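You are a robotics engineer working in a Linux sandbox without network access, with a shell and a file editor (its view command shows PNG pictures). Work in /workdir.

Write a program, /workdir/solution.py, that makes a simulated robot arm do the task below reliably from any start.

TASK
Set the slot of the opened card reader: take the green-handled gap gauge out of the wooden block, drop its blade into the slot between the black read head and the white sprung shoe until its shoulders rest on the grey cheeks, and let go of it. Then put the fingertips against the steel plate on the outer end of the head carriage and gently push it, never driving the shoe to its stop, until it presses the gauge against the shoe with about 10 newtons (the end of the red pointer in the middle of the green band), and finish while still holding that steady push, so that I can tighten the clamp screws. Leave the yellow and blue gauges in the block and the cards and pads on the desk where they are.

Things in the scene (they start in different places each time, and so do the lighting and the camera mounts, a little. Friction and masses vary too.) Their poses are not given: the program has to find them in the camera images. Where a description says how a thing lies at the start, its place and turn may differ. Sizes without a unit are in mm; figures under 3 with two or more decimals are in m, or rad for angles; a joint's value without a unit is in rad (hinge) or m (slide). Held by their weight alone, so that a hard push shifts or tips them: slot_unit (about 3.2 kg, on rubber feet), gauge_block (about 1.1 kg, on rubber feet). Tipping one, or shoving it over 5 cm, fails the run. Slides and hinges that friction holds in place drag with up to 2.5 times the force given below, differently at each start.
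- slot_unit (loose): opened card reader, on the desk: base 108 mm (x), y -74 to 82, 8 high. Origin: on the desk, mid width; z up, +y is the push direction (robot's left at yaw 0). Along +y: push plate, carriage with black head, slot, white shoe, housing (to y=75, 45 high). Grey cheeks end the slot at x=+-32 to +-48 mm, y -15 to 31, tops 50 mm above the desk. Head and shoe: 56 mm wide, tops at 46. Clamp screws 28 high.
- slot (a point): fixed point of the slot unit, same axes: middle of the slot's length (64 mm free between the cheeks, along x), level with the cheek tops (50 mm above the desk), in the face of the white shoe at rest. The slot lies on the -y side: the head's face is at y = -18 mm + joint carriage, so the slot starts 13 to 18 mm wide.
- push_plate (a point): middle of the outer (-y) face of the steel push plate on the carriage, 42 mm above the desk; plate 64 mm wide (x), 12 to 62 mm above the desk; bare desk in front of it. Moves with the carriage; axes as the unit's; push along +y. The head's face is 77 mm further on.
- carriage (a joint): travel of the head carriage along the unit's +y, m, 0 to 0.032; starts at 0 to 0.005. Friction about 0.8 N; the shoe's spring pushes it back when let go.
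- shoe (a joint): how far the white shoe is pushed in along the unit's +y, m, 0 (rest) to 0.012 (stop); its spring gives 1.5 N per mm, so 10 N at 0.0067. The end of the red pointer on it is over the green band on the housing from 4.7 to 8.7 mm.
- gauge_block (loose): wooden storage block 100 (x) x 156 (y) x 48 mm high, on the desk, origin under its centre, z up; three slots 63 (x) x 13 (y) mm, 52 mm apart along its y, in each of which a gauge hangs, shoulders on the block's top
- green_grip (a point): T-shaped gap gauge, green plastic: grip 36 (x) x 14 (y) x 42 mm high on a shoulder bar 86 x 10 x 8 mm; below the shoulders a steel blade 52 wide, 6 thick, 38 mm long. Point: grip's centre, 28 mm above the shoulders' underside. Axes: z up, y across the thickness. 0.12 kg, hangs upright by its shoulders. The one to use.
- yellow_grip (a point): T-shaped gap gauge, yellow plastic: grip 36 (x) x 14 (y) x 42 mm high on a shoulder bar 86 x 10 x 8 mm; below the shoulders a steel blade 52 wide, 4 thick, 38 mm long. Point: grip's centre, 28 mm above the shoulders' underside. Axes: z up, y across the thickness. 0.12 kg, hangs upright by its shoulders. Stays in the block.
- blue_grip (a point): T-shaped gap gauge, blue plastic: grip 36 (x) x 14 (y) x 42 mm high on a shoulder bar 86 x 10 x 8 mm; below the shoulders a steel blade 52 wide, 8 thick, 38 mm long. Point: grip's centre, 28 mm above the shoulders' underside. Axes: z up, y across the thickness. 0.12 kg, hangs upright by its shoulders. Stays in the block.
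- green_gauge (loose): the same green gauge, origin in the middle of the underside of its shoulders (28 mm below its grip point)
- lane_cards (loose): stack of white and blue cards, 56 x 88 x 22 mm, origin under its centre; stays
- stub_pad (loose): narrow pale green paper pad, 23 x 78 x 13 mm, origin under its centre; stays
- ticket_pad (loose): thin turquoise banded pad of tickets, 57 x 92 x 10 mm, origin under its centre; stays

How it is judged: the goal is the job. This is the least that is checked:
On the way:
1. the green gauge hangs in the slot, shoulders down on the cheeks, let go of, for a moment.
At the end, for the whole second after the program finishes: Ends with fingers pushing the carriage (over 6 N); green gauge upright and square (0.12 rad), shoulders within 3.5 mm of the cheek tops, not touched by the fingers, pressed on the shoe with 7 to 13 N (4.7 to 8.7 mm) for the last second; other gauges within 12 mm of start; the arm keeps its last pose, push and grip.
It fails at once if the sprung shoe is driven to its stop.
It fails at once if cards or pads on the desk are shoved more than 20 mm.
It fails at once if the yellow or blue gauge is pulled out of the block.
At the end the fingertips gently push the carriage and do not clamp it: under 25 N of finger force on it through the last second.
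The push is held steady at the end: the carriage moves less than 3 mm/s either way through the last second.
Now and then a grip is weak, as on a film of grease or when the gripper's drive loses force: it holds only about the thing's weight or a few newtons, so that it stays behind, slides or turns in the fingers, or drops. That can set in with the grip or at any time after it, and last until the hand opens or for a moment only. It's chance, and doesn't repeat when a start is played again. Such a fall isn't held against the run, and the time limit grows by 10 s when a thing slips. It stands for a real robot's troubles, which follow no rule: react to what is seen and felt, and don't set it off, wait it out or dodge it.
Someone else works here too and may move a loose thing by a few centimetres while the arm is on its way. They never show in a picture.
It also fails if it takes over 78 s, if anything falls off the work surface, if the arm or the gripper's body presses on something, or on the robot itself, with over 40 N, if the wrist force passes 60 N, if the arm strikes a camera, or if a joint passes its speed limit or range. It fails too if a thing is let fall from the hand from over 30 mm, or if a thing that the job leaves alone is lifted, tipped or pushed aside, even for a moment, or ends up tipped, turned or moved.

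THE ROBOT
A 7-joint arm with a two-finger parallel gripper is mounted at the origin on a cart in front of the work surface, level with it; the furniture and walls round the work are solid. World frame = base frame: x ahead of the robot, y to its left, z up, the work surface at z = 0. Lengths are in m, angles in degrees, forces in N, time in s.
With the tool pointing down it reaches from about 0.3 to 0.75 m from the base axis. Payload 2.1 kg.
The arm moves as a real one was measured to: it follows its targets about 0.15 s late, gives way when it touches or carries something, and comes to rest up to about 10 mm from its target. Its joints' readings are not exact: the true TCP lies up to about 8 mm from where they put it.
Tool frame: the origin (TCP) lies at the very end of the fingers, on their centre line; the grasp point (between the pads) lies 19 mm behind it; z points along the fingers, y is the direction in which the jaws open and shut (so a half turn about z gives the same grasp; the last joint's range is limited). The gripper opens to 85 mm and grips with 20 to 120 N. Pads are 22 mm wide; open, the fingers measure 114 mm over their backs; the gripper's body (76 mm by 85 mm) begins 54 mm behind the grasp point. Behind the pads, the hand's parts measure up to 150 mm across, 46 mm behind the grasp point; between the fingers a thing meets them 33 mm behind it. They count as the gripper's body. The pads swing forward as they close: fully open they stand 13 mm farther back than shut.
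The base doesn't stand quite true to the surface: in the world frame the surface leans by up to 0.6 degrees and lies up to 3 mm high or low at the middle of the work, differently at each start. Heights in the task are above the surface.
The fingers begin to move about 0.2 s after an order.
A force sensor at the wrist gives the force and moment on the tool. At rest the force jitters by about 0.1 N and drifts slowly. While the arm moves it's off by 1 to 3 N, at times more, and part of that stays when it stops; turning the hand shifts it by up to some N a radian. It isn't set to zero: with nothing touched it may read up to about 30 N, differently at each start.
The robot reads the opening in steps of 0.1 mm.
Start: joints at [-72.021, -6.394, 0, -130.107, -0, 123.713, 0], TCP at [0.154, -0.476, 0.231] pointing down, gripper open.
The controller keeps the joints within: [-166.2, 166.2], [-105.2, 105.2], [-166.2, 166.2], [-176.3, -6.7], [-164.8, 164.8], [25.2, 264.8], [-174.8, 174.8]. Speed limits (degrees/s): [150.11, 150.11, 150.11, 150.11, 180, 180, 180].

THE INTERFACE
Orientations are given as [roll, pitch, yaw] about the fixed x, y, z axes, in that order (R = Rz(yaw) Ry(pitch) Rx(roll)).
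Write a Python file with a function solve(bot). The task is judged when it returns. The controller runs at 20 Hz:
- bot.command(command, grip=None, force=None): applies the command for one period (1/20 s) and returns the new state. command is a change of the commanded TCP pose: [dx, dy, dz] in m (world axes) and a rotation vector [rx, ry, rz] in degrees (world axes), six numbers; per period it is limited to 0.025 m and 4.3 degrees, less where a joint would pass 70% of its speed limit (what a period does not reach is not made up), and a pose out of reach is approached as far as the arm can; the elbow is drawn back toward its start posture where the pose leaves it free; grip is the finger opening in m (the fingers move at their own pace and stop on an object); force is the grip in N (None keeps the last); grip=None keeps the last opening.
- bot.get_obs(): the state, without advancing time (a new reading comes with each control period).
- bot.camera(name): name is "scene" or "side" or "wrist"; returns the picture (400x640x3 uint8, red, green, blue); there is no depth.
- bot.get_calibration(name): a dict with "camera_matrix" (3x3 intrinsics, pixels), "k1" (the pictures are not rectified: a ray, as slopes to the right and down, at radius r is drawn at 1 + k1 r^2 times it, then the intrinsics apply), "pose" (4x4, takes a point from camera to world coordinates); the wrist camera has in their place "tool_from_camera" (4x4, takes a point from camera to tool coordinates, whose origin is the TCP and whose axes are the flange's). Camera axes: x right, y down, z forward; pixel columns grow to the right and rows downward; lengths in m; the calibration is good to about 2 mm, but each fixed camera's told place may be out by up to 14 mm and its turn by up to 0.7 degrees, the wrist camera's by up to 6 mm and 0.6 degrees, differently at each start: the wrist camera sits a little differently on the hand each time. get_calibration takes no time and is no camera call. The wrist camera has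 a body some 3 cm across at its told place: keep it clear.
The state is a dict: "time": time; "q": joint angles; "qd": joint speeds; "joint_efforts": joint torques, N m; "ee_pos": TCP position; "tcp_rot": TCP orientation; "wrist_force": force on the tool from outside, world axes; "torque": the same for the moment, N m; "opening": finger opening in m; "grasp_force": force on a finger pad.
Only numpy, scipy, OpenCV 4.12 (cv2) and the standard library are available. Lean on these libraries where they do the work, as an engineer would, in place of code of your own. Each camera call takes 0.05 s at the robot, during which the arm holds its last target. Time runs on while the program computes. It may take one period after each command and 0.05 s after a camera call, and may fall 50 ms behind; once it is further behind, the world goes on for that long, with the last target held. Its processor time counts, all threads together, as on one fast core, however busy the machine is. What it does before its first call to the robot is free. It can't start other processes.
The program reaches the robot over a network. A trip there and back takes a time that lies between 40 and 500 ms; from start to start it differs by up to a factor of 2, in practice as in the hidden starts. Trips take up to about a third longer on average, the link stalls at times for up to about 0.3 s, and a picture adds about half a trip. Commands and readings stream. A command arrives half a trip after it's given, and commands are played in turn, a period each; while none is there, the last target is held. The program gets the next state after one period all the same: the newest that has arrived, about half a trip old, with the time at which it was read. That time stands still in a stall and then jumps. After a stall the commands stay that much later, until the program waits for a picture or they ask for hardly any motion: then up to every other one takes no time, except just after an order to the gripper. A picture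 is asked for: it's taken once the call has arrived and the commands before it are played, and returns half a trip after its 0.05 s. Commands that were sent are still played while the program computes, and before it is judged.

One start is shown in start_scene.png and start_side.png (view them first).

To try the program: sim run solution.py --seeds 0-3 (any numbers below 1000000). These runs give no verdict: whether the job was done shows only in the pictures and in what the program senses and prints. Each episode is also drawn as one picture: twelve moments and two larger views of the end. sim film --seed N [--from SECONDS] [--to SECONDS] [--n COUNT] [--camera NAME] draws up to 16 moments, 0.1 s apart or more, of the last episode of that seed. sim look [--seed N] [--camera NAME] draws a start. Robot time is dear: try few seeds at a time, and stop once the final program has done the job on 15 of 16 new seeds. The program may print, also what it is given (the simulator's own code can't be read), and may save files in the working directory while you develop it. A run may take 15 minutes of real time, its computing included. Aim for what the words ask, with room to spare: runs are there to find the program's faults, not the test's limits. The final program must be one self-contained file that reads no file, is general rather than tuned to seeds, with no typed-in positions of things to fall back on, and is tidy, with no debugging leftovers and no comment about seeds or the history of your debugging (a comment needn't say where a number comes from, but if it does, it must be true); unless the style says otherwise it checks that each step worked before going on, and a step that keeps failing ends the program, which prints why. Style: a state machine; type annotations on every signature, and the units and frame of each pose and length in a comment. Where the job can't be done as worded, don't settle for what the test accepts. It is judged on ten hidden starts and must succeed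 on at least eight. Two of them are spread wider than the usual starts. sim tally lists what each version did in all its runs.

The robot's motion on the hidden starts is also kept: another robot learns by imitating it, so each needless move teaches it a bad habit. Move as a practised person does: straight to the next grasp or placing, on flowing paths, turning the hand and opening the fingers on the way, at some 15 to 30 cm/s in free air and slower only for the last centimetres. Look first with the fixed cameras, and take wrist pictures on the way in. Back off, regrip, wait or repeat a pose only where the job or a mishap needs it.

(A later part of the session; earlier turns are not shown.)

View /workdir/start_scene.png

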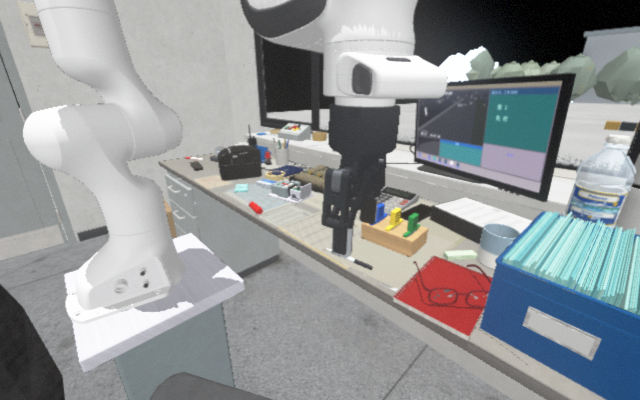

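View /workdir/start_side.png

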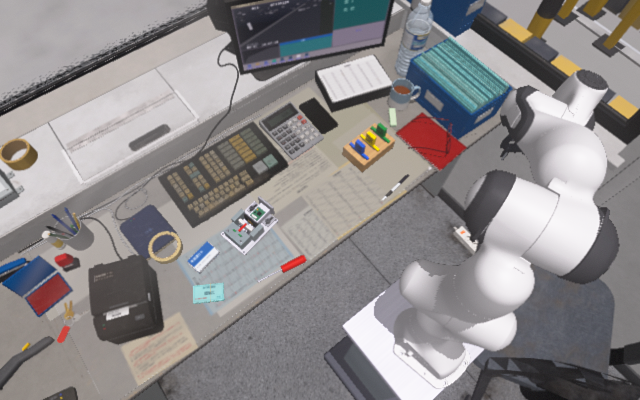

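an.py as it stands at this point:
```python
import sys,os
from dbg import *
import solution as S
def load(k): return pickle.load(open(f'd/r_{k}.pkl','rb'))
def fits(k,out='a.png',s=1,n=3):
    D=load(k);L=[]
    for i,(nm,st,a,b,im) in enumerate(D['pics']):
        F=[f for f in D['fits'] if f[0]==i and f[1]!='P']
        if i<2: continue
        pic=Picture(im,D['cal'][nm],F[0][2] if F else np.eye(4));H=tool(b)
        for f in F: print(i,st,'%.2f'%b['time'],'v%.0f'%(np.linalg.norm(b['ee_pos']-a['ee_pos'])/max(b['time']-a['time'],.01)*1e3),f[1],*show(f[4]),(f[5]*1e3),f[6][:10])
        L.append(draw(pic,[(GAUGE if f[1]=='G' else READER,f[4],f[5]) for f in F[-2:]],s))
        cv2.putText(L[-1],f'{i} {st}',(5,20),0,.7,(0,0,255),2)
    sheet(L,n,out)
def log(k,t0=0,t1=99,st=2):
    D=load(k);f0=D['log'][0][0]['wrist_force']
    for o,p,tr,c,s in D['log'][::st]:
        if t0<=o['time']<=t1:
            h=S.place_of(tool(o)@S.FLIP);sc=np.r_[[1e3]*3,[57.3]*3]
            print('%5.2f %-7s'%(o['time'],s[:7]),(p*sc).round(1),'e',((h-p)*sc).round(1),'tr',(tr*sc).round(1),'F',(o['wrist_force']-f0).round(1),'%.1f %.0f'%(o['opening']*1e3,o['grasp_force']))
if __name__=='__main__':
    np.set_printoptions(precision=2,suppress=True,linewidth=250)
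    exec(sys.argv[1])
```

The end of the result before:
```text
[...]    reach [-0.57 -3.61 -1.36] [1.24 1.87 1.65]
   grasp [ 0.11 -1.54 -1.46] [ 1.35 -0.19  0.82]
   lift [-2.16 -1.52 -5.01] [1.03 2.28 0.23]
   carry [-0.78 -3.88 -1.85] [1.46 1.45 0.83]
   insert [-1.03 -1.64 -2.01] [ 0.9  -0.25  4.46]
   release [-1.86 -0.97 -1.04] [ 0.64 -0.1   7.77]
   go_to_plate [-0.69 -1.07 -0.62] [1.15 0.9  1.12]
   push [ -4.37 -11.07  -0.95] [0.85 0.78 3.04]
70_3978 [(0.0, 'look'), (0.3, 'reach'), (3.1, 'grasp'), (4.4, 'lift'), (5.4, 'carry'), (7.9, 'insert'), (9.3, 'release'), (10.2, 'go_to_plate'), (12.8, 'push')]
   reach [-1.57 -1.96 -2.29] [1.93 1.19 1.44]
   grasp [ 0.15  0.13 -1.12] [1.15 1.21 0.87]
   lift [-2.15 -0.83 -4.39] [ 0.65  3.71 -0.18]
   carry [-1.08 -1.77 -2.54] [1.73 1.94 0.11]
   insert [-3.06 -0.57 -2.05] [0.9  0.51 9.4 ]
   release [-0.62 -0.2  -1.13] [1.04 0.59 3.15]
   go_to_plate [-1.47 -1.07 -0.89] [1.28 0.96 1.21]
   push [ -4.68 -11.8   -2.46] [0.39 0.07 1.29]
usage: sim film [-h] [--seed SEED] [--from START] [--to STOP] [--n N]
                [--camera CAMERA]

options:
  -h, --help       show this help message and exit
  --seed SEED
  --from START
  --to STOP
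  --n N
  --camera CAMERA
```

```bash
cd /workdir; python3 an.py "log('343_4020',4.6,7.0,1)"; sim film --seed 8 --from 4.8 --to 6.3 --n 16 --camera scene
```

```text
 4.60 grasp   [ 531.9 -172.3   74.2    0.     0.   -19.7] e [ 1.5 -0.2 -3.  -0.1 -0.2  0.3] tr [ 5.  -3.5 -0.5 -1.  -1.   0.8] F [ 1.6  0.2 -0.3] 13.3 51
 4.65 lift    [ 531.9 -172.3   75.2    0.     0.   -19.7] e [ 1.7 -0.4 -3.8 -0.2 -0.2  0.3] tr [ 4.8 -3.5 -0.1 -1.  -0.9  0.8] F [ 1.4  0.  -1.1] 13.3 51
 4.70 lift    [ 531.9 -172.3   78.     0.     0.   -19.7] e [ 1.5 -0.7 -6.8 -0.3 -0.2  0.3] tr [ 4.6 -3.4 -0.  -1.  -0.9  0.7] F [ 1.6  0.2 -1. ] 13.3 51
 4.75 lift    [ 531.9 -172.3   82.2    0.     0.   -19.7] e [  1.5  -1.  -11.   -0.3  -0.2   0.3] tr [ 4.4 -3.4  0.1 -0.9 -0.9  0.7] F [ 1.5  0.3 -0.8] 13.3 51
 4.80 lift    [ 531.9 -172.3   87.6    0.     0.   -19.7] e [  1.6  -1.4 -16.3  -0.4  -0.2   0.3] tr [ 4.3 -3.3  0.1 -0.9 -0.9  0.7] F [ 1.5  0.1 -1.7] 13.3 51
 4.85 lift    [ 531.9 -172.3   93.7    0.     0.   -19.7] e [  2.   -1.9 -22.   -0.4  -0.3   0.2] tr [ 4.1 -3.1  0.1 -0.9 -0.9  0.7] F [ 1.5  0.1 -1.6] 13.3 51
 4.90 lift    [ 531.9 -172.3  100.3    0.     0.   -19.7] e [  3.   -2.6 -27.2  -0.4  -0.5   0.2] tr [ 3.9 -2.9  0.2 -0.8 -0.9  0.6] F [ 1.5  0.1 -2.1] 13.3 51
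 4.95 lift    [ 531.9 -172.3  106.9    0.     0.   -19.7] e [  4.7  -3.6 -31.2  -0.5  -0.8   0.2] tr [ 3.6 -2.7  0.2 -0.8 -0.8  0.6] F [ 1.1  0.3 -2.7] 13.3 51
 5.00 lift    [ 531.9 -172.3  113.4    0.     0.   -19.7] e [  5.4  -4.2 -34.   -0.6  -0.9   0.2] tr [ 3.1 -2.3  0.3 -0.7 -0.8  0.6] F [-1.   0.3 -4.1] 13.3 51
 5.05 lift    [ 531.9 -172.3  119.2    0.     0.   -19.7] e [  5.3  -4.4 -35.3  -0.7  -1.    0.2] tr [ 2.6 -1.9  0.4 -0.6 -0.7  0.6] F [-0.7  0.5 -3.5] 13.3 51
 5.10 lift    [ 531.9 -172.   125.4    0.     0.   -19.7] e [  5.2  -4.8 -35.6  -0.7  -1.    0.2] tr [ 2.  -1.5  0.6 -0.5 -0.6  0.5] F [-0.7  0.8 -3.8] 13.3 51
 5.15 lift    [ 531.8 -171.1  132.8    0.     0.   -19.7] e [  5.1  -5.7 -36.   -0.8  -1.    0.2] tr [ 1.6 -1.2  0.6 -0.4 -0.6  0.5] F [ 0.3 -0.6 -3.1] 13.3 51
 5.20 lift    [ 531.7 -169.8  140.7    0.     0.   -19.7] e [  5.1  -6.8 -36.   -0.8  -1.1   0.2] tr [ 1.2 -1.   0.7 -0.3 -0.5  0.5] F [ 0.2  0.  -2.2] 13.3 51
 5.25 lift    [ 531.6 -168.2  148.6    0.     0.   -19.7] e [  5.7  -8.4 -35.5  -0.7  -1.2   0.1] tr [ 0.8 -0.9  0.7 -0.2 -0.5  0.5] F [ 1.7  0.3 -2.4] 13.3 51
 5.30 lift    [ 531.4 -166.3  155.7    0.     0.   -19.7] e [  6.5 -10.1 -34.   -0.7  -1.4   0.1] tr [ 0.3 -0.7  0.7 -0.1 -0.4  0.5] F [ 1.2 -0.4 -1.4] 13.3 51
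 5.35 lift    [ 531.3 -164.3  161.6    0.     0.   -19.7] e [  6.9 -11.5 -31.3  -0.7  -1.5   0.1] tr [-0.3 -0.5  0.7 -0.  -0.3  0.5] F [ 1.  -0.5 -1.7] 13.3 51
 5.40 lift    [ 531.1 -162.3  165.6    0.     0.   -19.7] e [  6.8 -12.4 -27.1  -0.7  -1.4   0.1] tr [-1.  -0.2  0.7  0.1 -0.1  0.5] F [ 1.4 -1.2 -1.9] 13.3 51
 5.45 lift    [ 531.  -160.3  167.     0.     0.   -19.7] e [  6.3 -12.7 -20.8  -0.6  -1.3   0.1] tr [-1.8 -0.   1.2  0.3  0.   0.4] F [ 1.9 -0.6 -1.3] 13.3 51
 5.61 carry   [ 530.7 -157.4  167.    -0.    -0.   -19.7] e [ 2.6 -7.8 -2.6 -0.5 -0.7  0.1] tr [-2.2  0.1  1.8  0.4  0.1  0.4] F [ 1.5 -0.6 -0.3] 13.3 51
 5.66 carry   [ 530.3 -152.4  167.    -0.    -0.   -19.8] e [  2.  -11.   -0.   -0.4  -0.5   0.1] tr [-2.4  0.2  2.   0.5  0.1  0.4] F [ 1.  -0.3 -0.6] 13.3 51
 5.71 carry   [ 529.8 -145.7  167.1   -0.    -0.   -19.8] e [  2.  -16.8   1.   -0.4  -0.4   0.1] tr [-2.6  0.2  2.   0.5  0.2  0.4] F [ 1.3 -0.3 -0.8] 13.7 25
 5.76 carry   [ 529.1 -137.3  167.1   -0.    -0.   -19.8] e [  2.4 -24.1   0.8  -0.3  -0.3   0.2] tr [-2.6  0.2  1.9  0.6  0.2  0.4] F [ 1.7 -1.1 -1.3] 13.8 12
 5.81 carry   [ 528.3 -127.4  167.1   -0.1   -0.   -19.8] e [  3.  -31.9   0.   -0.3  -0.2   0.3] tr [-2.6  0.2  1.9  0.6  0.2  0.4] F [ 2.  -1.1 -0.6] 13.8 9
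 5.86 carry   [ 527.4 -116.2  167.2   -0.1   -0.   -19.8] e [  3.7 -39.   -1.3  -0.1   0.    0.6] tr [-2.7  0.2  1.9  0.6  0.2  0.4] F [ 1.6 -1.9 -1.1] 13.0 55
 5.91 carry   [ 526.4 -103.8  167.2   -0.1   -0.   -19.8] e [  4.6 -45.   -2.9   0.    0.2   0.9] tr [-2.7  0.2  1.9  0.6  0.2  0.3] F [ 1.2 -2.  -1.3] 13.0 55
 5.96 carry   [525.3 -90.4 167.3  -0.1  -0.  -19.8] e [  5.8 -49.8  -4.5   0.2   0.5   1.2] tr [-2.7  0.2  2.1  0.6  0.2  0.3] F [ 1.9 -2.1 -2. ] 13.0 55
 6.01 carry   [524.2 -76.1 167.3  -0.2  -0.1 -19.8] e [  7.1 -53.2  -5.8   0.3   0.7   1.4] tr [-2.8  0.2  2.3  0.6  0.2  0.2] F [ 2.4 -1.4 -1.8] 13.0 55
 6.06 carry   [523.  -61.2 167.4  -0.2  -0.1 -19.8] e [  8.2 -55.6  -6.5   0.3   0.9   1.6] tr [-2.9  0.2  2.5  0.6  0.2  0.2] F [ 1.2 -3.  -1.6] 13.0 55
 6.11 carry   [521.7 -45.7 167.4  -0.2  -0.1 -19.8] e [  9.  -57.5  -6.5   0.3   1.    1.6] tr [-3.1  0.2  2.8  0.6  0.1  0.1] F [  0.3 -14.9   0.7] 13.0 57
 6.16 carry   [520.5 -29.9 167.5  -0.3  -0.1 -19.8] e [  9.2 -62.9  -5.    0.    0.9   1.5] tr [-3.3  0.2  3.   0.5  0.1  0. ] F [ 1.6 -6.4 -0.6] 13.0 56
 6.21 carry   [519.2 -13.8 167.5  -0.3  -0.1 -19.8] e [  9.  -66.9  -3.4  -0.    0.9   1.3] tr [-3.4  0.2  3.2  0.5  0.1 -0. ] F [-0.4 -9.5  0.8] 13.0 56
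 6.26 carry   [517.9   2.3 167.6  -0.3  -0.1 -19.8] e [  8.4 -69.2  -1.9  -0.1   0.9   1.3] tr [-3.6  0.2  3.3  0.5  0.  -0.1] F [ 1.4 -3.3 -0.1] 13.0 55
 6.31 carry   [516.6  18.2 167.6  -0.4  -0.1 -19.8] e [  7.8 -66.7  -1.1   0.1   0.9   1.4] tr [-3.7  0.2  3.4  0.5 -0.  -0.1] F [ 2.  -1.2 -1.4] 13.0 55
 6.36 carry   [515.3  33.9 167.7  -0.4  -0.1 -19.8] e [  6.8 -61.6  -0.8   0.1   1.    1.6] tr [-3.8  0.2  3.4  0.5 -0.  -0.2] F [ 2.9  0.8 -1.6] 13.0 55
 6.41 carry   [514.1  49.2 167.8  -0.4  -0.1 -19.8] e [  5.6 -56.1  -0.9   0.1   1.1   1.7] tr [-3.9  0.2  3.4  0.5 -0.1 -0.2] F [ 2.3  0.3 -1.3] 13.0 55
 6.46 carry   [512.9  63.9 167.8  -0.5  -0.2 -19.8] e [  4.  -51.6  -1.    0.1   1.2   1.8] tr [-3.9  0.2  3.5  0.5 -0.1 -0.3] F [ 1.8  1.2 -1.2] 13.0 55
 6.51 carry   [511.8  77.8 167.8  -0.5  -0.2 -19.8] e [  2.5 -48.2  -1.2  -0.    1.3   1.8] tr [-3.9  0.2  3.5  0.5 -0.2 -0.4] F [ 1.9  0.1 -1.3] 13.0 55
 6.56 carry   [510.7  90.7 167.9  -0.5  -0.2 -19.8] e [  1.1 -45.6  -1.2  -0.1   1.3   1.7] tr [-3.8  0.2  3.6  0.5 -0.2 -0.5] F [ 1.9  0.9 -2.1] 13.0 55
 6.61 carry   [509.8 102.6 167.9  -0.5  -0.2 -19.8] e [ -0.  -43.3  -1.1  -0.1   1.3   1.6] tr [-3.7  0.2  3.6  0.4 -0.3 -0.6] F [ 2.2  1.  -0.8] 13.0 55
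 6.66 carry   [508.9 113.3 168.   -0.6  -0.2 -19.8] e [ -0.9 -40.7  -0.9  -0.1   1.2   1.4] tr [-3.5  0.2  3.7  0.4 -0.4 -0.7] F [ 1.9  0.5 -1. ] 13.0 55
 6.71 carry   [508.2 122.5 168.   -0.6  -0.2 -19.8] e [ -2.  -37.4  -0.9  -0.1   1.2   1.2] tr [-3.1  0.2  3.7  0.4 -0.5 -0.8] F [ 2.9 -0.2 -1.7] 13.0 55
 6.76 carry   [507.6 130.2 168.   -0.6  -0.2 -19.8] e [ -3.2 -33.2  -0.7  -0.    1.1   1. ] tr [-2.7  0.3  3.8  0.4 -0.6 -0.9] F [ 2.   1.4 -1.3] 13.0 55
 6.81 carry   [507.1 136.2 168.   -0.6  -0.2 -19.8] e [ -4.4 -28.   -0.6   0.    1.    0.8] tr [-2.1  0.3  3.9  0.4 -0.7 -1. ] F [ 0.7  0.2 -1.4] 13.0 55
 6.86 carry   [506.8 140.3 168.   -0.6  -0.2 -19.8] e [ -5.6 -21.9  -0.2   0.1   0.9   0.6] tr [-1.3  0.3  3.9  0.3 -0.8 -1.1] F [ 0.9 -0.1 -1.1] 13.0 55
picture: /workdir/pics/part_0_8.png
```

View /workdir/pics/part_0_8.png

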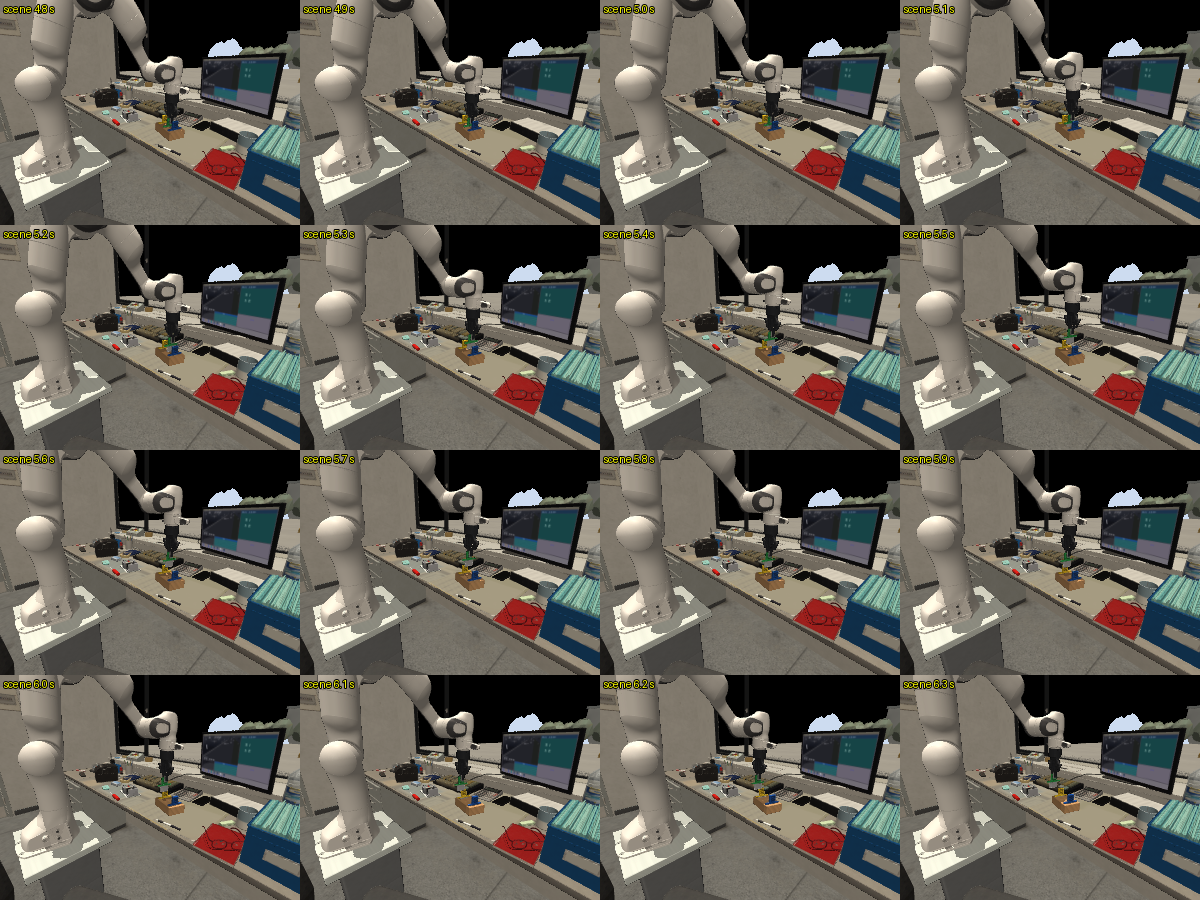

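```bash
cd /workdir; python3 an.py "
for f in sorted(glob.glob('d/r_*.pkl')):
    k=f[4:-4];D=load(k);T=np.array([l[2] for l in D['log']]);f0=D['log'][0][0]['wrist_force']
    C=[l for l in D['log'] if l[4] in('carry','lift')]
    print(k,len(D['ev']),'trim',np.linalg.norm(T[:,:3],axis=1).max().round(3),np.linalg.norm(T[:,3:],axis=1).max().round(3),'carry F',max(np.linalg.norm(l[0]['wrist_force']-f0) for l in C).round(1),'gf',min(l[0]['grasp_force'] for l in C))
log('318_4021',9,99,6)
"
```

```text
175_4021 7 trim 0.006 0.047 carry F 10.6 gf 0.0
260_4197 10 trim 0.009 0.042 carry F 5.6 gf 52.64656484127045
266_3927 9 trim 0.035 0.079 carry F 8.0 gf 51.03784739971161
283_3798 21 trim 0.008 0.039 carry F 5.5 gf 0.0
292_3845 11 trim 0.008 0.032 carry F 4.3 gf 51.221213936805725
318_4021 17 trim 0.759 3.906 carry F 17.8 gf 0.0
343_4020 9 trim 0.011 0.047 carry F 15.0 gf 9.310084283351898
39_3904 7 trim 0.008 0.034 carry F 4.5 gf 0.0
70_3978 9 trim 0.011 0.043 carry F 6.0 gf 25.020547807216644
90_3989 7 trim 0.005 0.043 carry F 3.9 gf 0.0
 9.22 reach   [484.8 279.8 239.9   0.    0.   -0.1] e [-3.4  3.8  0.1  0.4  0.3 -0.4] tr [ 1.3  0.7  3.5 -0.2 -0.4 -1.4] F [0.6 2.1 0.4] 32.1 0
 9.52 reach   [478.3 271.  237.3   0.2   1.5  -6. ] e [ 7.   5.6  2.7  0.1 -1.2  4.1] tr [ 2.6 -0.3  3.4 -0.5 -0.5 -1.3] F [0.5 1.7 0.2] 46.6 0
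 9.82 reach   [463.7 251.1 230.9   0.5   4.7 -19.1] e [20.  14.4  3.6 -0.9 -3.4  9.9] tr [-0.   1.3  3.2 -0.4 -0.2 -1.3] F [1.6 1.8 0.9] 54.0 0
10.12 reach   [443.1 223.2 221.2   1.    9.3 -37.6] e [25.2 21.5  4.8 -0.4 -4.1 14.2] tr [-4.8  3.3  5.7  0.   0.2 -1.2] F [1.5 0.8 0.6] 54.0 0
10.42 reach   [418.7 190.2 208.6   1.7  14.7 -59.5] e [17.9 24.4 10.4 -1.3 -3.7 17. ] tr [-7.4  4.4  6.7  0.4  0.3 -1.2] F [ 0.4  0.5 -0.4] 54.0 0
10.72 reach   [392.7 154.9 193.4   2.3  20.4 -82.8] e [16.5 25.3 10.1 -1.5 -3.6 18.2] tr [-6.7  4.   6.1  0.7 -0.6 -1.4] F [ 0.3 -0.7  0.1] 54.0 0
11.02 reach   [ 367.2  120.4  176.2    2.9   26.  -105.7] e [15.8 26.9  9.1 -0.6 -3.5 17.8] tr [-6.1  2.8  7.2  0.8 -1.5 -1.6] F [-0.6 -1.2 -0.2] 54.0 0
11.32 reach   [ 344.4   89.6  157.2    3.5   31.1 -126.1] e [13.  25.9 10.5 -0.  -2.8 15.8] tr [-5.   0.7  9.   0.8 -1.9 -1.8] F [-1.2  0.8 -0.3] 54.0 0
11.62 reach   [ 326.6   65.3  136.9    4.    35.  -142.2] e [19.8 46.6 40.7 -0.9 -1.3 19.2] tr [-1.6 -3.9  9.8  0.3 -2.5 -2. ] F [-2.4 -0.9 -1. ] 54.0 0
11.92 reach   [ 315.7   50.6  115.6    4.2   37.4 -151.9] e [43.  44.2 72.1  2.4 -1.6 23.4] tr [ -0.6 -15.8   7.3  -1.   -4.3  -3.3] F [-1.3  0.  -0.6] 54.0 0
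12.33 reach   [ 315.1   47.8   92.2    4.    38.  -153.8] e [ 66.   41.2 108.4   5.5   4.9  20.4] tr [-39.  -33.2  -4.5   0.9  -2.7 -11.3] F [-1.2 -0.8 -1. ] 54.0 0
12.63 reach   [ 331.5   50.8   57.4    1.3   38.5 -153. ] e [ 37.4  30.1 116.7   5.8   4.7  14.8] tr [-88.7 -58.2 -33.   -0.3   0.9 -20.4] F [-1.8 -0.2  0.8] 54.0 0
13.05 grasp   [ 344.8   54.7   37.3    1.1   39.  -152.8] e [-15.7   0.5  52.    0.9   0.2   5.4] tr [-115.2  -75.   -63.2   -0.3    3.5  -26.1] F [-3.7 -1.  -1.8] 54.0 0
13.35 grasp   [ 354.5   59.5   30.8    2.2   40.2 -152.8] e [-11.7   1.7  40.7   1.3   1.3   4. ] tr [-117.4  -82.8  -92.9   -0.3    4.7  -29.4] F [-1.8 -0.  -1.1] 54.0 0
13.65 grasp   [ 367.7   65.4   14.3    2.2   40.2 -152.8] e [-15.8  -8.3  24.2   0.7  -0.1   1.1] tr [-120.   -86.5 -101.8    0.1    5.7  -30.8] F [-1.9 -0.4 -1.5] 54.0 0
13.95 grasp   [ 372.3   67.4    7.9    2.2   40.2 -152.8] e [-5.7 -2.  13.3  0.1  0.1  0.3] tr [-117.   -84.2 -109.6    0.3    5.8  -31.1] F [-2.5  0.2 -1. ] 54.0 0
14.25 grasp   [ 372.3   67.4    7.9    2.2   40.2 -152.8] e [-2.   3.3  0.3 -0.2 -0.1  0.6] tr [-114.7  -84.7 -114.2    0.3    5.7  -31.3] F [-10.2  -0.8   9.6] 39.4 48
14.55 grasp   [ 372.3   67.4    7.9    2.2   40.2 -152.8] e [-0.9  1.3  0.4 -0.1 -0.1  0.2] tr [-113.7  -86.2 -114.5    0.2    5.6  -31.5] F [-7.4  3.1  8.1] 39.2 50
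14.85 grasp   [ 372.3   67.4    7.9    2.2   40.2 -152.8] e [-0.8  1.3  0.3 -0.  -0.1  0.3] tr [-112.9  -87.3 -114.8    0.2    5.5  -31.7] F [-9.4  3.3 12.2] 39.2 52
15.15 lift    [ 372.3   67.4   33.7    2.2   40.2 -152.8] e [ -1.1   1.1 -25.1  -0.1  -0.2   0.2] tr [-112.4  -88.2 -114.9    0.2    5.5  -31.9] F [-2.6  3.   0.2] 39.2 47
15.45 lift    [ 372.7   67.5   74.2    2.2   40.2 -152.8] e [  0.9 -11.5 -47.5   0.1  -1.7  -1.1] tr [-111.6  -85.4 -114.2    0.5    5.   -31.6] F [-3.  -0.6 -2.9] 39.1 46
15.75 lift    [ 376.    68.6  128.1    2.2   40.2 -152.8] e [  2.6  -6.3 -54.1   0.4  -1.4  -0.3] tr [-114.3  -81.2 -113.7    0.9    4.4  -31.1] F [-2.2  0.7 -4.1] 39.1 46
16.05 lift    [ 381.6   70.4  166.9    2.2   40.2 -152.8] e [ -1.1  -5.  -34.4   1.6  -0.9   0.7] tr [-117.9  -79.3 -112.1    1.6    3.9  -31. ] F [-2.4 -0.4 -2.7] 39.1 46
16.47 carry   [ 388.    72.5  170.2    2.2   39.9 -151.6] e [-9.7  0.6 -0.2 -0.3  1.5 -0.4] tr [-117.5  -78.1 -108.2    2.     4.3  -30.7] F [-2.9  0.1 -2.9] 39.1 46
16.77 carry   [ 394.4   74.5  170.2    2.2   38.  -146.1] e [-7.7 -6.3 -1.9 -0.4  1.8 -4.3] tr [-113.4  -78.8 -107.3    1.2    4.8  -30.7] F [-2.3 -0.4 -2.8] 39.1 46
17.07 carry   [ 400.7   76.6  170.2    2.1   34.8 -136.5] e [ 3.5 -9.3  8.3  1.2  3.1 -9. ] tr [-114.6  -72.4 -108.7    1.2    5.5  -30.4] F [-2.4  0.2 -2.2] 39.1 46
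17.37 carry   [ 406.9   78.6  170.2    2.    30.4 -123.3] e [ -2.   -7.5   1.2  -2.2   4.4 -14.2] tr [-118.9  -65.7 -114.     0.7    7.2  -29.7] F [-2.3 -1.4 -3.3] 39.1 46
17.67 carry   [ 413.2   80.6  170.2    1.8   25.1 -107.1] e [ -5.2   2.5  -0.9  -6.5   5.8 -18.2] tr [-119.   -64.  -113.7   -2.4    7.2  -29.7] F [-1.7 -1.2 -2.3] 39.1 46
17.97 carry   [419.4  82.6 170.2   1.7  18.9 -88.6] e [ -5.1   5.5  -2.3  -8.4   5.1 -20.7] tr [-117.8  -68.7 -112.6   -6.1    4.5  -30.5] F [-0.2 -0.7 -2.2] 39.1 46
18.27 carry   [425.8  84.7 170.2   1.5  12.1 -68.3] e [ -6.8   6.8  -2.9  -9.9   5.  -23.1] tr [-116.5  -74.1 -110.6   -7.4   -0.1  -31.9] F [ 0.4 -0.5 -1. ] 39.1 46
18.57 carry   [432.2  86.7 170.2   1.3   5.  -46.7] e [-13.3   9.8 -12.7 -12.4   7.9 -25.6] tr [-111.8  -83.4 -104.7   -7.1   -6.4  -33.9] F [-0.3 -0.8 -2.3] 39.1 46
18.87 carry   [438.7  88.9 170.2   1.1  -2.4 -24.6] e [ -5.6   3.7   5.4 -11.8   5.2 -28.7] tr [-107.4  -89.8  -98.1   -3.4  -12.2  -35.6] F [ 0.5  0.8 -0.2] 39.1 47
19.17 carry   [445.5  91.  170.2   0.9  -9.8  -2.4] e [ -3.3  -5.1   7.9 -12.5   4.  -31. ] tr [-107.5  -91.4 -107.8    4.8  -13.5  -35.8] F [ 0.1  0.2 -0.7] 39.1 47
19.47 carry   [452.4  93.2 170.2   0.7 -17.   19.3] e [ -5.7  -5.8  -6.2 -10.5   4.8 -32.2] tr [-107.5  -87.6 -106.2   14.5  -11.3  -34.8] F [-0.1  1.8 -1.8] 39.1 47
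19.77 carry   [459.5  95.6 170.2   0.6 -23.8  39.9] e [ -0.6  -8.5   5.2  -7.4   1.4 -32.6] tr [-108.5  -83.7 -106.4   21.7   -4.8  -32.3] F [ 0.3  1.5 -0.2] 39.1 47
20.07 carry   [466.9  97.9 170.2   0.4 -30.1  58.8] e [ -5.8 -12.5  -7.6  -6.9   0.7 -30.2] tr [-110.5  -76.1 -106.4   25.6    5.   -28.7] F [-1.8  1.4 -0.8] 39.1 47
20.37 carry   [474.6 100.4 170.2   0.3 -35.6  75.4] e [ -7.1 -11.3  -3.2  -6.2   0.2 -30.2] tr [-110.1  -68.1 -100.    27.4   15.1  -25. ] F [-1.8  0.8 -0.6] 39.1 47
20.67 carry   [482.6 103.  170.2   0.2 -40.2  89.1] e [ -1.5 -24.3  15.8  -9.9   2.1 -29.5] tr [-112.1  -58.6 -104.6   27.1   25.7  -20.9] F [-1.3 -0.1 -1.1] 39.1 47
20.97 carry   [490.9 105.7 170.2   0.1 -43.6  99.4] e [-34.1  48.6  13.5  -2.6  -0.5 -35.1] tr [-109.3  -55.4 -121.8   29.5   38.1  -15.5] F [-1.4  1.2 -0.4] 39.1 47
21.27 carry   [499.7 108.5 170.2   0.  -45.7 105.6] e [-70.4 106.9  19.6  15.6  -8.3 -51.2] tr [ -75.1 -127.2 -127.    23.9   42.2  -10. ] F [-1.   2.8 -3.1] 39.1 47
21.68 carry   [509.  111.5 169.6   0.  -46.3 107.3] e [-119.6  138.6   56.4    6.9   -8.1  -37.6] tr [ -27.7 -219.5 -159.    15.3   39.8   10.8] F [-2.1  3.1 -0.4] 39.1 47
21.98 carry   [521.1 115.4 149.4   0.  -46.3 107.3] e [-165.7  160.5   90.8   -0.7   -8.1  -25.2] tr [  43.4 -337.8 -157.2    9.7   37.6   31.9] F [-1.1 -0.5 -1.6] 39.1 47
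22.39 search  [526.  117.5 127.6   0.  -46.2 107.2] e [-222.7  175.2  155.2   -9.5   -2.9   -8.2] tr [ 165.9 -469.  -173.9    3.9   39.9   47.4] F [-2.   1.1 -0. ] 39.1 47
22.69 search  [508.5 131.4 124.1   0.  -42.5 100.9] e [-200.5  154.4  135.    -3.4   -2.1   -6.7] tr [ 232.9 -519.7 -299.4    2.    46.5   52.8] F [-0.7 -0.7  3.5] 39.1 47
22.99 search  [471.7 160.9 134.5   0.  -34.8  87.8] e [-165.7  127.2   -6.8   -0.2   -1.1    3.4] tr [ 238.9 -521.8 -317.3    3.3   49.6   54.8] F [ 1.9  2.4 -7.1] 39.1 46
23.29 search  [424.5 198.6 153.5   0.  -24.9  70.9] e [-169.9  125.8   12.2   -4.2   -7.3   20.4] tr [ 250.  -526.4 -290.9    4.    49.8   54.9] F [-0.5  0.7  2. ] 39.1 47
23.59 search  [375.8 237.5 175.6   0.  -14.6  53.5] e [-191.8  120.    -3.4   -7.7   -1.3   40.3] tr [ 262.1 -529.2 -268.7    4.6   48.7   54.2] F [-4.1  3.8  0.1] 39.1 47
23.89 search  [334.6 270.5 195.6   0.   -6.   38.8] e [-164.8   60.6  -33.6   -2.4    0.9   52.8] tr [ 286.1 -527.2 -234.4    7.6   43.7   50.8] F [-1.2  2.7 -2.3] 39.1 46
24.19 search  [309.7 290.4 208.2   0.   -0.7  29.9] e [-105.4   51.4   44.8   -5.8   -6.3   54. ] tr [ 327.9 -517.8 -200.6   10.3   31.9   41.6] F [-0.1  1.5  0.7] 39.1 46
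24.61 search  [316.  292.5 211.7   0.    0.   27.1] e [-69.6  58.5  78.9 -21.3  -3.9  42.5] tr [ 369.5 -555.6 -266.3   11.6   38.2   22.2] F [-1.   3.2  0.3] 39.1 47
24.91 search  [376.5 288.  221.8   0.    0.   17.4] e [-97.2  15.  -47.5 -30.5  14.8  45.5] tr [ 372.  -571.6 -282.7   20.    45.4   20.9] F [-2.5  2.9 -8.6] 39.1 47
25.21 search  [449.5 282.6 234.1   0.    0.    5.7] e [-105.3   10.2  -17.1  -24.5   16.6   48.3] tr [ 371.2 -572.2 -274.9   31.    47.1   20.2] F [-0.3  2.8 -0.8] 39.1 47
25.51 search  [485. 280. 240.   0.   0.   0.] e [-83.8  -9.8 -27.4 -17.9  15.6  44.8] tr [ 382.2 -571.5 -275.1   47.3   45.    10.9] F [ 0.5  3.3 -3.8] 39.1 47
25.93 carry   [486.2 275.2 238.5   0.   -2.1   4.8] e [-61.3 -27.8 -41.6 -10.   16.6  23.5] tr [ 439.3 -549.5 -237.6   60.6   28.7   -5.4] F [ 0.2  2.3 -2.7] 39.1 47
26.23 carry   [489.6 262.3 234.3   0.   -7.5  17.4] e [-18.2   0.9  -8.9  -7.7   8.6  -6.7] tr [ 476.8 -539.7 -217.1   70.1   17.6  -10.6] F [ 2.4  1.9 -0.7] 39.1 47
26.52 carry   [494.4 243.4 227.7   0.  -15.2  35.2] e [ 18.3  28.3  10.2   1.9  -3.9 -36.9] tr [ 476.2 -541.4 -211.2   73.    20.9   -9.1] F [-0.   1.2 -2.5] 39.1 47
26.82 carry   [500.3 220.6 218.9   0.  -23.9  55.4] e [ 17.4  33.7  45.2   9.8 -13.8 -55.3] tr [ 453.2 -544.4 -227.6   66.5   36.6   -2. ] F [-1.8  3.1  3.9] 39.1 47
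27.12 carry   [506.6 196.2 208.2   0.  -32.5  75.4] e [-34.7  -8.7 -48.3  13.9  -8.3 -63.1] tr [ 456.  -544.8 -225.2   55.3   52.9    5.3] F [-4.2 -0.3 -4.1] 39.1 47
27.43 carry   [512.8 172.3 195.9   0.  -39.8  92.5] e [ -3.7  -5.    8.5  28.4 -11.  -77.9] tr [ 471.5 -544.8 -209.5   40.3   63.9   10.6] F [0.5 0.6 0.7] 39.1 47
27.73 carry   [518.3 150.9 182.3   0.  -44.8 104. ] e [-18.9   4.5   8.9  37.   -7.3 -83.5] tr [ 477.6 -538.1 -215.4   22.8   69.2   14.6] F [-1.6  0.7 -1.3] 39.1 47
28.19 carry   [522.6 134.3 167.5   0.  -46.3 107.4] e [  2.6   1.5  -0.7  35.7 -11.9 -66.2] tr [ 484.3 -536.6 -214.9    9.1   63.4   30.9] F [-0.  -0.2 -0.7] 39.1 47
28.49 carry   [526.1 120.9 145.1   0.  -46.3 107.4] e [ -3.9   9.8  12.4  30.4 -18.7 -49.7] tr [ 483.8 -537.7 -213.4   -3.9   51.2   54.1] F [-0.5  0.9  0.4] 39.1 47
28.91 search  [527.  117.4 127.3   0.  -45.9 106.8] e [  3.5   4.8  -3.6  -6.1 -20.4  11.9] tr [ 483.1 -539.4 -212.4  -19.7   43.2   62.6] F [-0.   1.1 -1. ] 39.1 47
29.21 search  [527.3 117.7 126.2   0.  -41.5  99.2] e [  9.2  -4.5  -2.2 -16.1 -12.7  33.4] tr [ 479.5 -540.6 -207.5  -34.7   38.6   59.4] F [-1.1 -0.1 -2.5] 39.1 47
29.51 search  [527.8 118.3 138.1   0.  -33.2  85.2] e [ -4.8   8.   -3.3 -21.6  -1.1  52.5] tr [ 473.7 -541.7 -209.1  -42.1   37.8   58.3] F [-1.8  2.1 -1.5] 39.1 47
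29.81 search  [528.4 119.  157.6   0.  -23.1  68. ] e [-12.3  -5.1 -16.3 -26.1   7.7  70.2] tr [ 482.6 -543.7 -209.2  -42.1   37.8   57.7] F [-2.6  0.7 -1.6] 39.1 47
30.11 search  [528.9 119.7 179.5   0.  -13.   50.8] e [ -9.3  -7.8 -25.8 -29.3   8.2  85.4] tr [ 490.2 -540.7 -208.4  -36.    37.1   56.4] F [-2.8  1.5 -1.6] 39.1 47
30.41 search  [529.4 120.3 198.5   0.   -4.8  36.8] e [  1.6  -9.6 -30.2 -32.4   7.   95. ] tr [ 493.3 -533.2 -205.   -27.5   32.2   51.7] F [-1.4  1.7 -2.4] 39.1 47
30.71 search  [529.7 120.6 209.2   0.   -0.3  29.2] e [  5.4  -5.  -15.4 -38.7   8.3  91.9] tr [ 489.6 -528.1 -197.6  -14.2   28.2   40.4] F [-2.8  1.2 -0.8] 39.1 47
31.28 carry   [529.6 120.8 208.5  -0.   -1.3  30.9] e [ -7.4  -1.8 -10.8 -39.5   3.5  73.4] tr [ 494.2 -527.8 -187.9    1.9   42.2    6.6] F [-2.6  2.3 -2.7] 39.1 47
31.58 carry   [529.1 121.6 201.2  -0.   -7.2  41. ] e [  8.    2.5  16.8 -40.6   5.2  52.3] tr [ 493.5 -524.9 -187.4   19.4   43.     3.2] F [-1.   5.2 -1.7] 39.1 47
31.88 carry   [528.4 122.9 189.4  -0.  -16.3  56.6] e [  6.  -23.7  -2.4 -38.5   0.6  27.7] tr [ 487.8 -520.2 -188.8   32.6   50.5    6.5] F [-1.5  1.7 -1.4] 39.1 47
32.18 carry   [527.6 124.4 174.8  -0.  -26.6  74.2] e [ -1.8 -13.1 -11.7 -34.2  -8.7   9.8] tr [ 486.  -501.5 -182.5   36.6   65.8   14.9] F [-2.8  2.  -1.1] 39.1 47
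32.48 carry   [526.9 125.7 158.9  -0.  -36.3  90.8] e [ -3.1  18.3   1.2 -14.5 -26.3 -16. ] tr [ 489.2 -502.8 -177.1   24.6   83.4   25. ] F [-3.2  2.1 -1.5] 39.1 47
32.78 carry   [526.3 126.7 143.4  -0.  -43.5 103.1] e [  6.9   4.1  25.6  39.8 -30.9 -68.3] tr [ 487.1 -514.4 -178.6   -3.3   95.    32.3] F [-1.7 -0.3 -0.2] 39.1 47
33.08 carry   [526.1 127.1 130.   -0.  -46.3 107.9] e [  3.4  13.4  20.6  48.  -18.5 -60.1] tr [ 483.7 -518.8 -184.1  -30.8   90.7   37.5] F [-0.5 -1.  -1.2] 39.1 47
33.56 search  [526.3 128.3 126.2  -0.  -43.5 103.1] e [ -2.8  -4.8  -1.4  23.9 -17.5 -17. ] tr [ 482.6 -527.6 -187.7  -42.3   78.3   35.3] F [-1.8  0.4 -2.8] 39.1 47
33.86 search  [526.9 131.3 135.6  -0.  -36.3  90.8] e [ -0.7   8.8   4.7  -1.8 -15.7  24. ] tr [ 483.7 -525.9 -188.6  -52.9   70.7   31. ] F [-0.   1.4 -0.3] 39.1 47
34.16 search  [527.7 135.3 153.2  -0.  -26.6  74.2] e [-5.6  8.8 -1.5 -9.8 -3.4 56.2] tr [ 487.  -535.5 -190.2  -58.    64.    26.7] F [-1.9  1.5 -1.2] 39.1 47
34.46 search  [528.5 139.5 174.2  -0.  -16.3  56.6] e [  1.9   3.3   1.6 -17.3   9.9  81.2] tr [ 488.4 -539.1 -191.7  -54.2   55.4   21. ] F [-1.6  1.7 -2.1] 39.1 47
34.76 search  [529.2 143.3 193.8  -0.   -7.2  41. ] e [ -5.7  -8.8  -2.3 -22.3  21.7  92. ] tr [ 487.8 -540.3 -195.2  -39.2   46.    14.1] F [-3.9  0.7 -1.5] 39.1 47
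35.06 search  [529.7 145.8 207.   -0.   -1.3  30.9] e [-11.4 -17.9 -24.6 -28.   21.5  90.7] tr [ 495.2 -529.9 -193.9  -14.7   33.4    2.7] F [-2.3  1.5 -3.1] 39.1 47
35.53 carry   [529.8 146.3 209.9   0.   -0.3  29.2] e [  5.9   1.3   2.2 -38.   13.9  65.8] tr [ 500.3 -522.6 -184.2   11.7   38.5  -33.7] F [-1.   3.6 -1. ] 39.1 47
35.83 carry   [529.8 146.3 208.2   0.   -4.8  36.9] e [ -1.8  -4.7  -1.6 -34.5  12.1  43.7] tr [ 497.9 -519.7 -183.8   37.1   35.5  -42.2] F [-1.3  3.3 -2. ] 39.1 47
36.13 carry   [529.8 146.2 204.6   0.  -13.   50.9] e [  4.5  -4.7   0.8 -34.5   5.2  11.9] tr [ 498.2 -516.9 -182.1   57.9   38.4  -41.6] F [-0.4  3.2 -1.2] 39.1 47
36.43 carry   [529.7 146.  199.2   0.  -23.1  68.1] e [  4.8  -4.5   3.1 -35.5  -0.5 -11.3] tr [ 493.2 -511.6 -180.9   72.3   55.7  -31.8] F [-0.8  1.7 -1.4] 39.1 47
36.73 carry   [529.7 145.8 192.2   0.  -33.2  85.4] e [  1.4   0.9  10.3 -34.9  -0.8 -29.6] tr [ 491.3 -510.6 -182.1   80.5   83.4  -15.5] F [-1.3  2.6 -1.2] 39.1 47
37.03 carry   [529.6 145.5 183.7   0.  -41.5  99.4] e [  2.6   2.9  14.4 -30.3  -0.4 -46.7] tr [ 490.  -511.4 -185.9   84.7  116.9    4.7] F [-2.7  1.8 -0.9] 39.1 47
37.33 carry   [529.5 145.1 173.8   0.  -45.9 107. ] e [ 18.8  -0.3  35.6 -20.2  -1.6 -64.1] tr [ 482.7 -513.2 -193.3   86.   151.    29.4] F [-1.7  4.1 -0.5] 39.1 47
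37.75 carry   [528.1 139.7 158.6   0.  -46.3 107.6] e [ -2.5 -10.2  16.6  15.7  -0.3 -91.2] tr [ 474.7 -498.7 -204.8   84.9  156.1   85.9] F [-0.7  1.3 -1.9] 39.1 47
38.05 carry   [524.8 127.  135.4   0.  -46.3 107.6] e [   2.8    3.7   16.7   41.1    3.9 -105.8] tr [ 477.6 -497.1 -206.7   78.2  143.9  140.3] F [-0.6  1.1 -0.2] 39.1 47
```

```bash
cd /workdir; python3 an.py "
for k in ['70_3978','283_3798','343_4020']:
    D=load(k);print(k,D['ev'])
    print(' '.join('%.2f:%.0f/%.1f'%(l[0]['time'],l[0]['grasp_force'],l[0]['opening']*1e3) for l in D['log'] if l[4] in('lift','carry','insert') and l[0]['grasp_force']<45))
for k in ['70_3978','343_4020']:
  D=load(k)
  for f in D['fits']:
    n,st,a,b,im=D['pics'][f[0]]
    if f[1]=='G' and st in('lift','carry'):print(k,st,show(inverse(f[2]@inverse(D['mount'])@S.FLIP)@f[4]),f[6][0])
"
```

```text
70_3978 [(0.0, 'look'), (0.3, 'reach'), (3.1, 'grasp'), (4.4, 'lift'), (5.4, 'carry'), (7.9, 'insert'), (9.3, 'release'), (10.2, 'go_to_plate'), (12.8, 'push')]
4.86:25/13.7
283_3798 [(0.0, 'look'), (0.2, 'reach'), (3.2, 'grasp'), (4.6, 'lift'), (5.3, 'search'), (5.9, 'reach'), (7.1, 'grasp'), (8.3, 'lift'), (8.9, 'search'), (9.4, 'reach'), (10.6, 'grasp'), (11.8, 'lift'), (12.7, 'carry'), (14.3, 'insert'), (15.8, 'carry'), (16.3, 'insert'), (18.4, 'carry'), (18.9, 'insert'), (20.7, 'release'), (21.3, 'go_to_plate'), (23.9, 'push')]
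4.78:26/13.7 4.83:16/13.8 4.88:15/13.8 4.93:15/13.8 4.98:14/13.8 5.03:12/13.8 5.08:10/13.8 5.13:8/13.8 5.18:13/13.6 5.23:12/12.2 5.28:0/4.1 8.56:25/13.7 8.61:10/13.8 8.66:9/13.8 8.71:7/13.8 8.76:6/13.8 8.81:5/13.8 8.86:6/13.7 8.91:0/8.2 14.80:18/13.8 14.85:0/20.5 14.90:0/27.8 14.95:0/29.9 15.00:0/30.1 15.05:0/30.1 15.10:0/29.4 15.15:0/22.9 15.20:0/15.4
343_4020 [(0.0, 'look'), (0.2, 'reach'), (3.3, 'grasp'), (4.6, 'lift'), (5.6, 'carry'), (7.8, 'insert'), (9.3, 'release'), (10.2, 'go_to_plate'), (12.7, 'push')]
5.71:25/13.7 5.76:12/13.8 5.81:9/13.8
70_3978 lift (array([  0.15,   0.54, -20.22]), array([ 0.38, -0.79, -0.15])) 1.0
70_3978 lift (array([  0.05,   0.54, -20.58]), array([ 0.55, -0.06, -0.23])) 1.0
70_3978 carry (array([ -0.13,   0.49, -20.87]), array([ 0.74,  0.52, -0.18])) 0.8813559322033898
70_3978 carry (array([  0.03,   0.55, -20.75]), array([ 0.69, -0.06, -0.03])) 0.8813559322033898
70_3978 carry (array([ -0.29,   0.59, -20.73]), array([ 0.83,  0.54, -0.04])) 0.9661016949152542
70_3978 carry (array([ -0.25,   0.64, -20.36]), array([ 0.71, -0.06,  0.03])) 0.9661016949152542
343_4020 lift (array([ -1.38,   0.38, -19.66]), array([ 0.43, -0.43, -0.1 ])) 0.9833333333333333
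343_4020 lift (array([ -1.44,   0.36, -20.02]), array([ 0.6 ,  0.2 , -0.17])) 1.0
343_4020 carry (array([ -1.07,   0.3 , -24.1 ]), array([ 0.32, -0.98, -0.38])) 0.9344262295081968
343_4020 carry (array([ -1.2 ,   0.3 , -24.56]), array([ 0.75,  0.2 , -0.49])) 0.9344262295081968
343_4020 carry (array([ -1.21,   0.22, -25.74]), array([ 0.56, -0.  , -0.34])) 0.9672131147540983
343_4020 carry (array([ -1.22,   0.19, -25.88]), array([ 0.58,  0.2 , -0.37])) 0.9672131147540983
```

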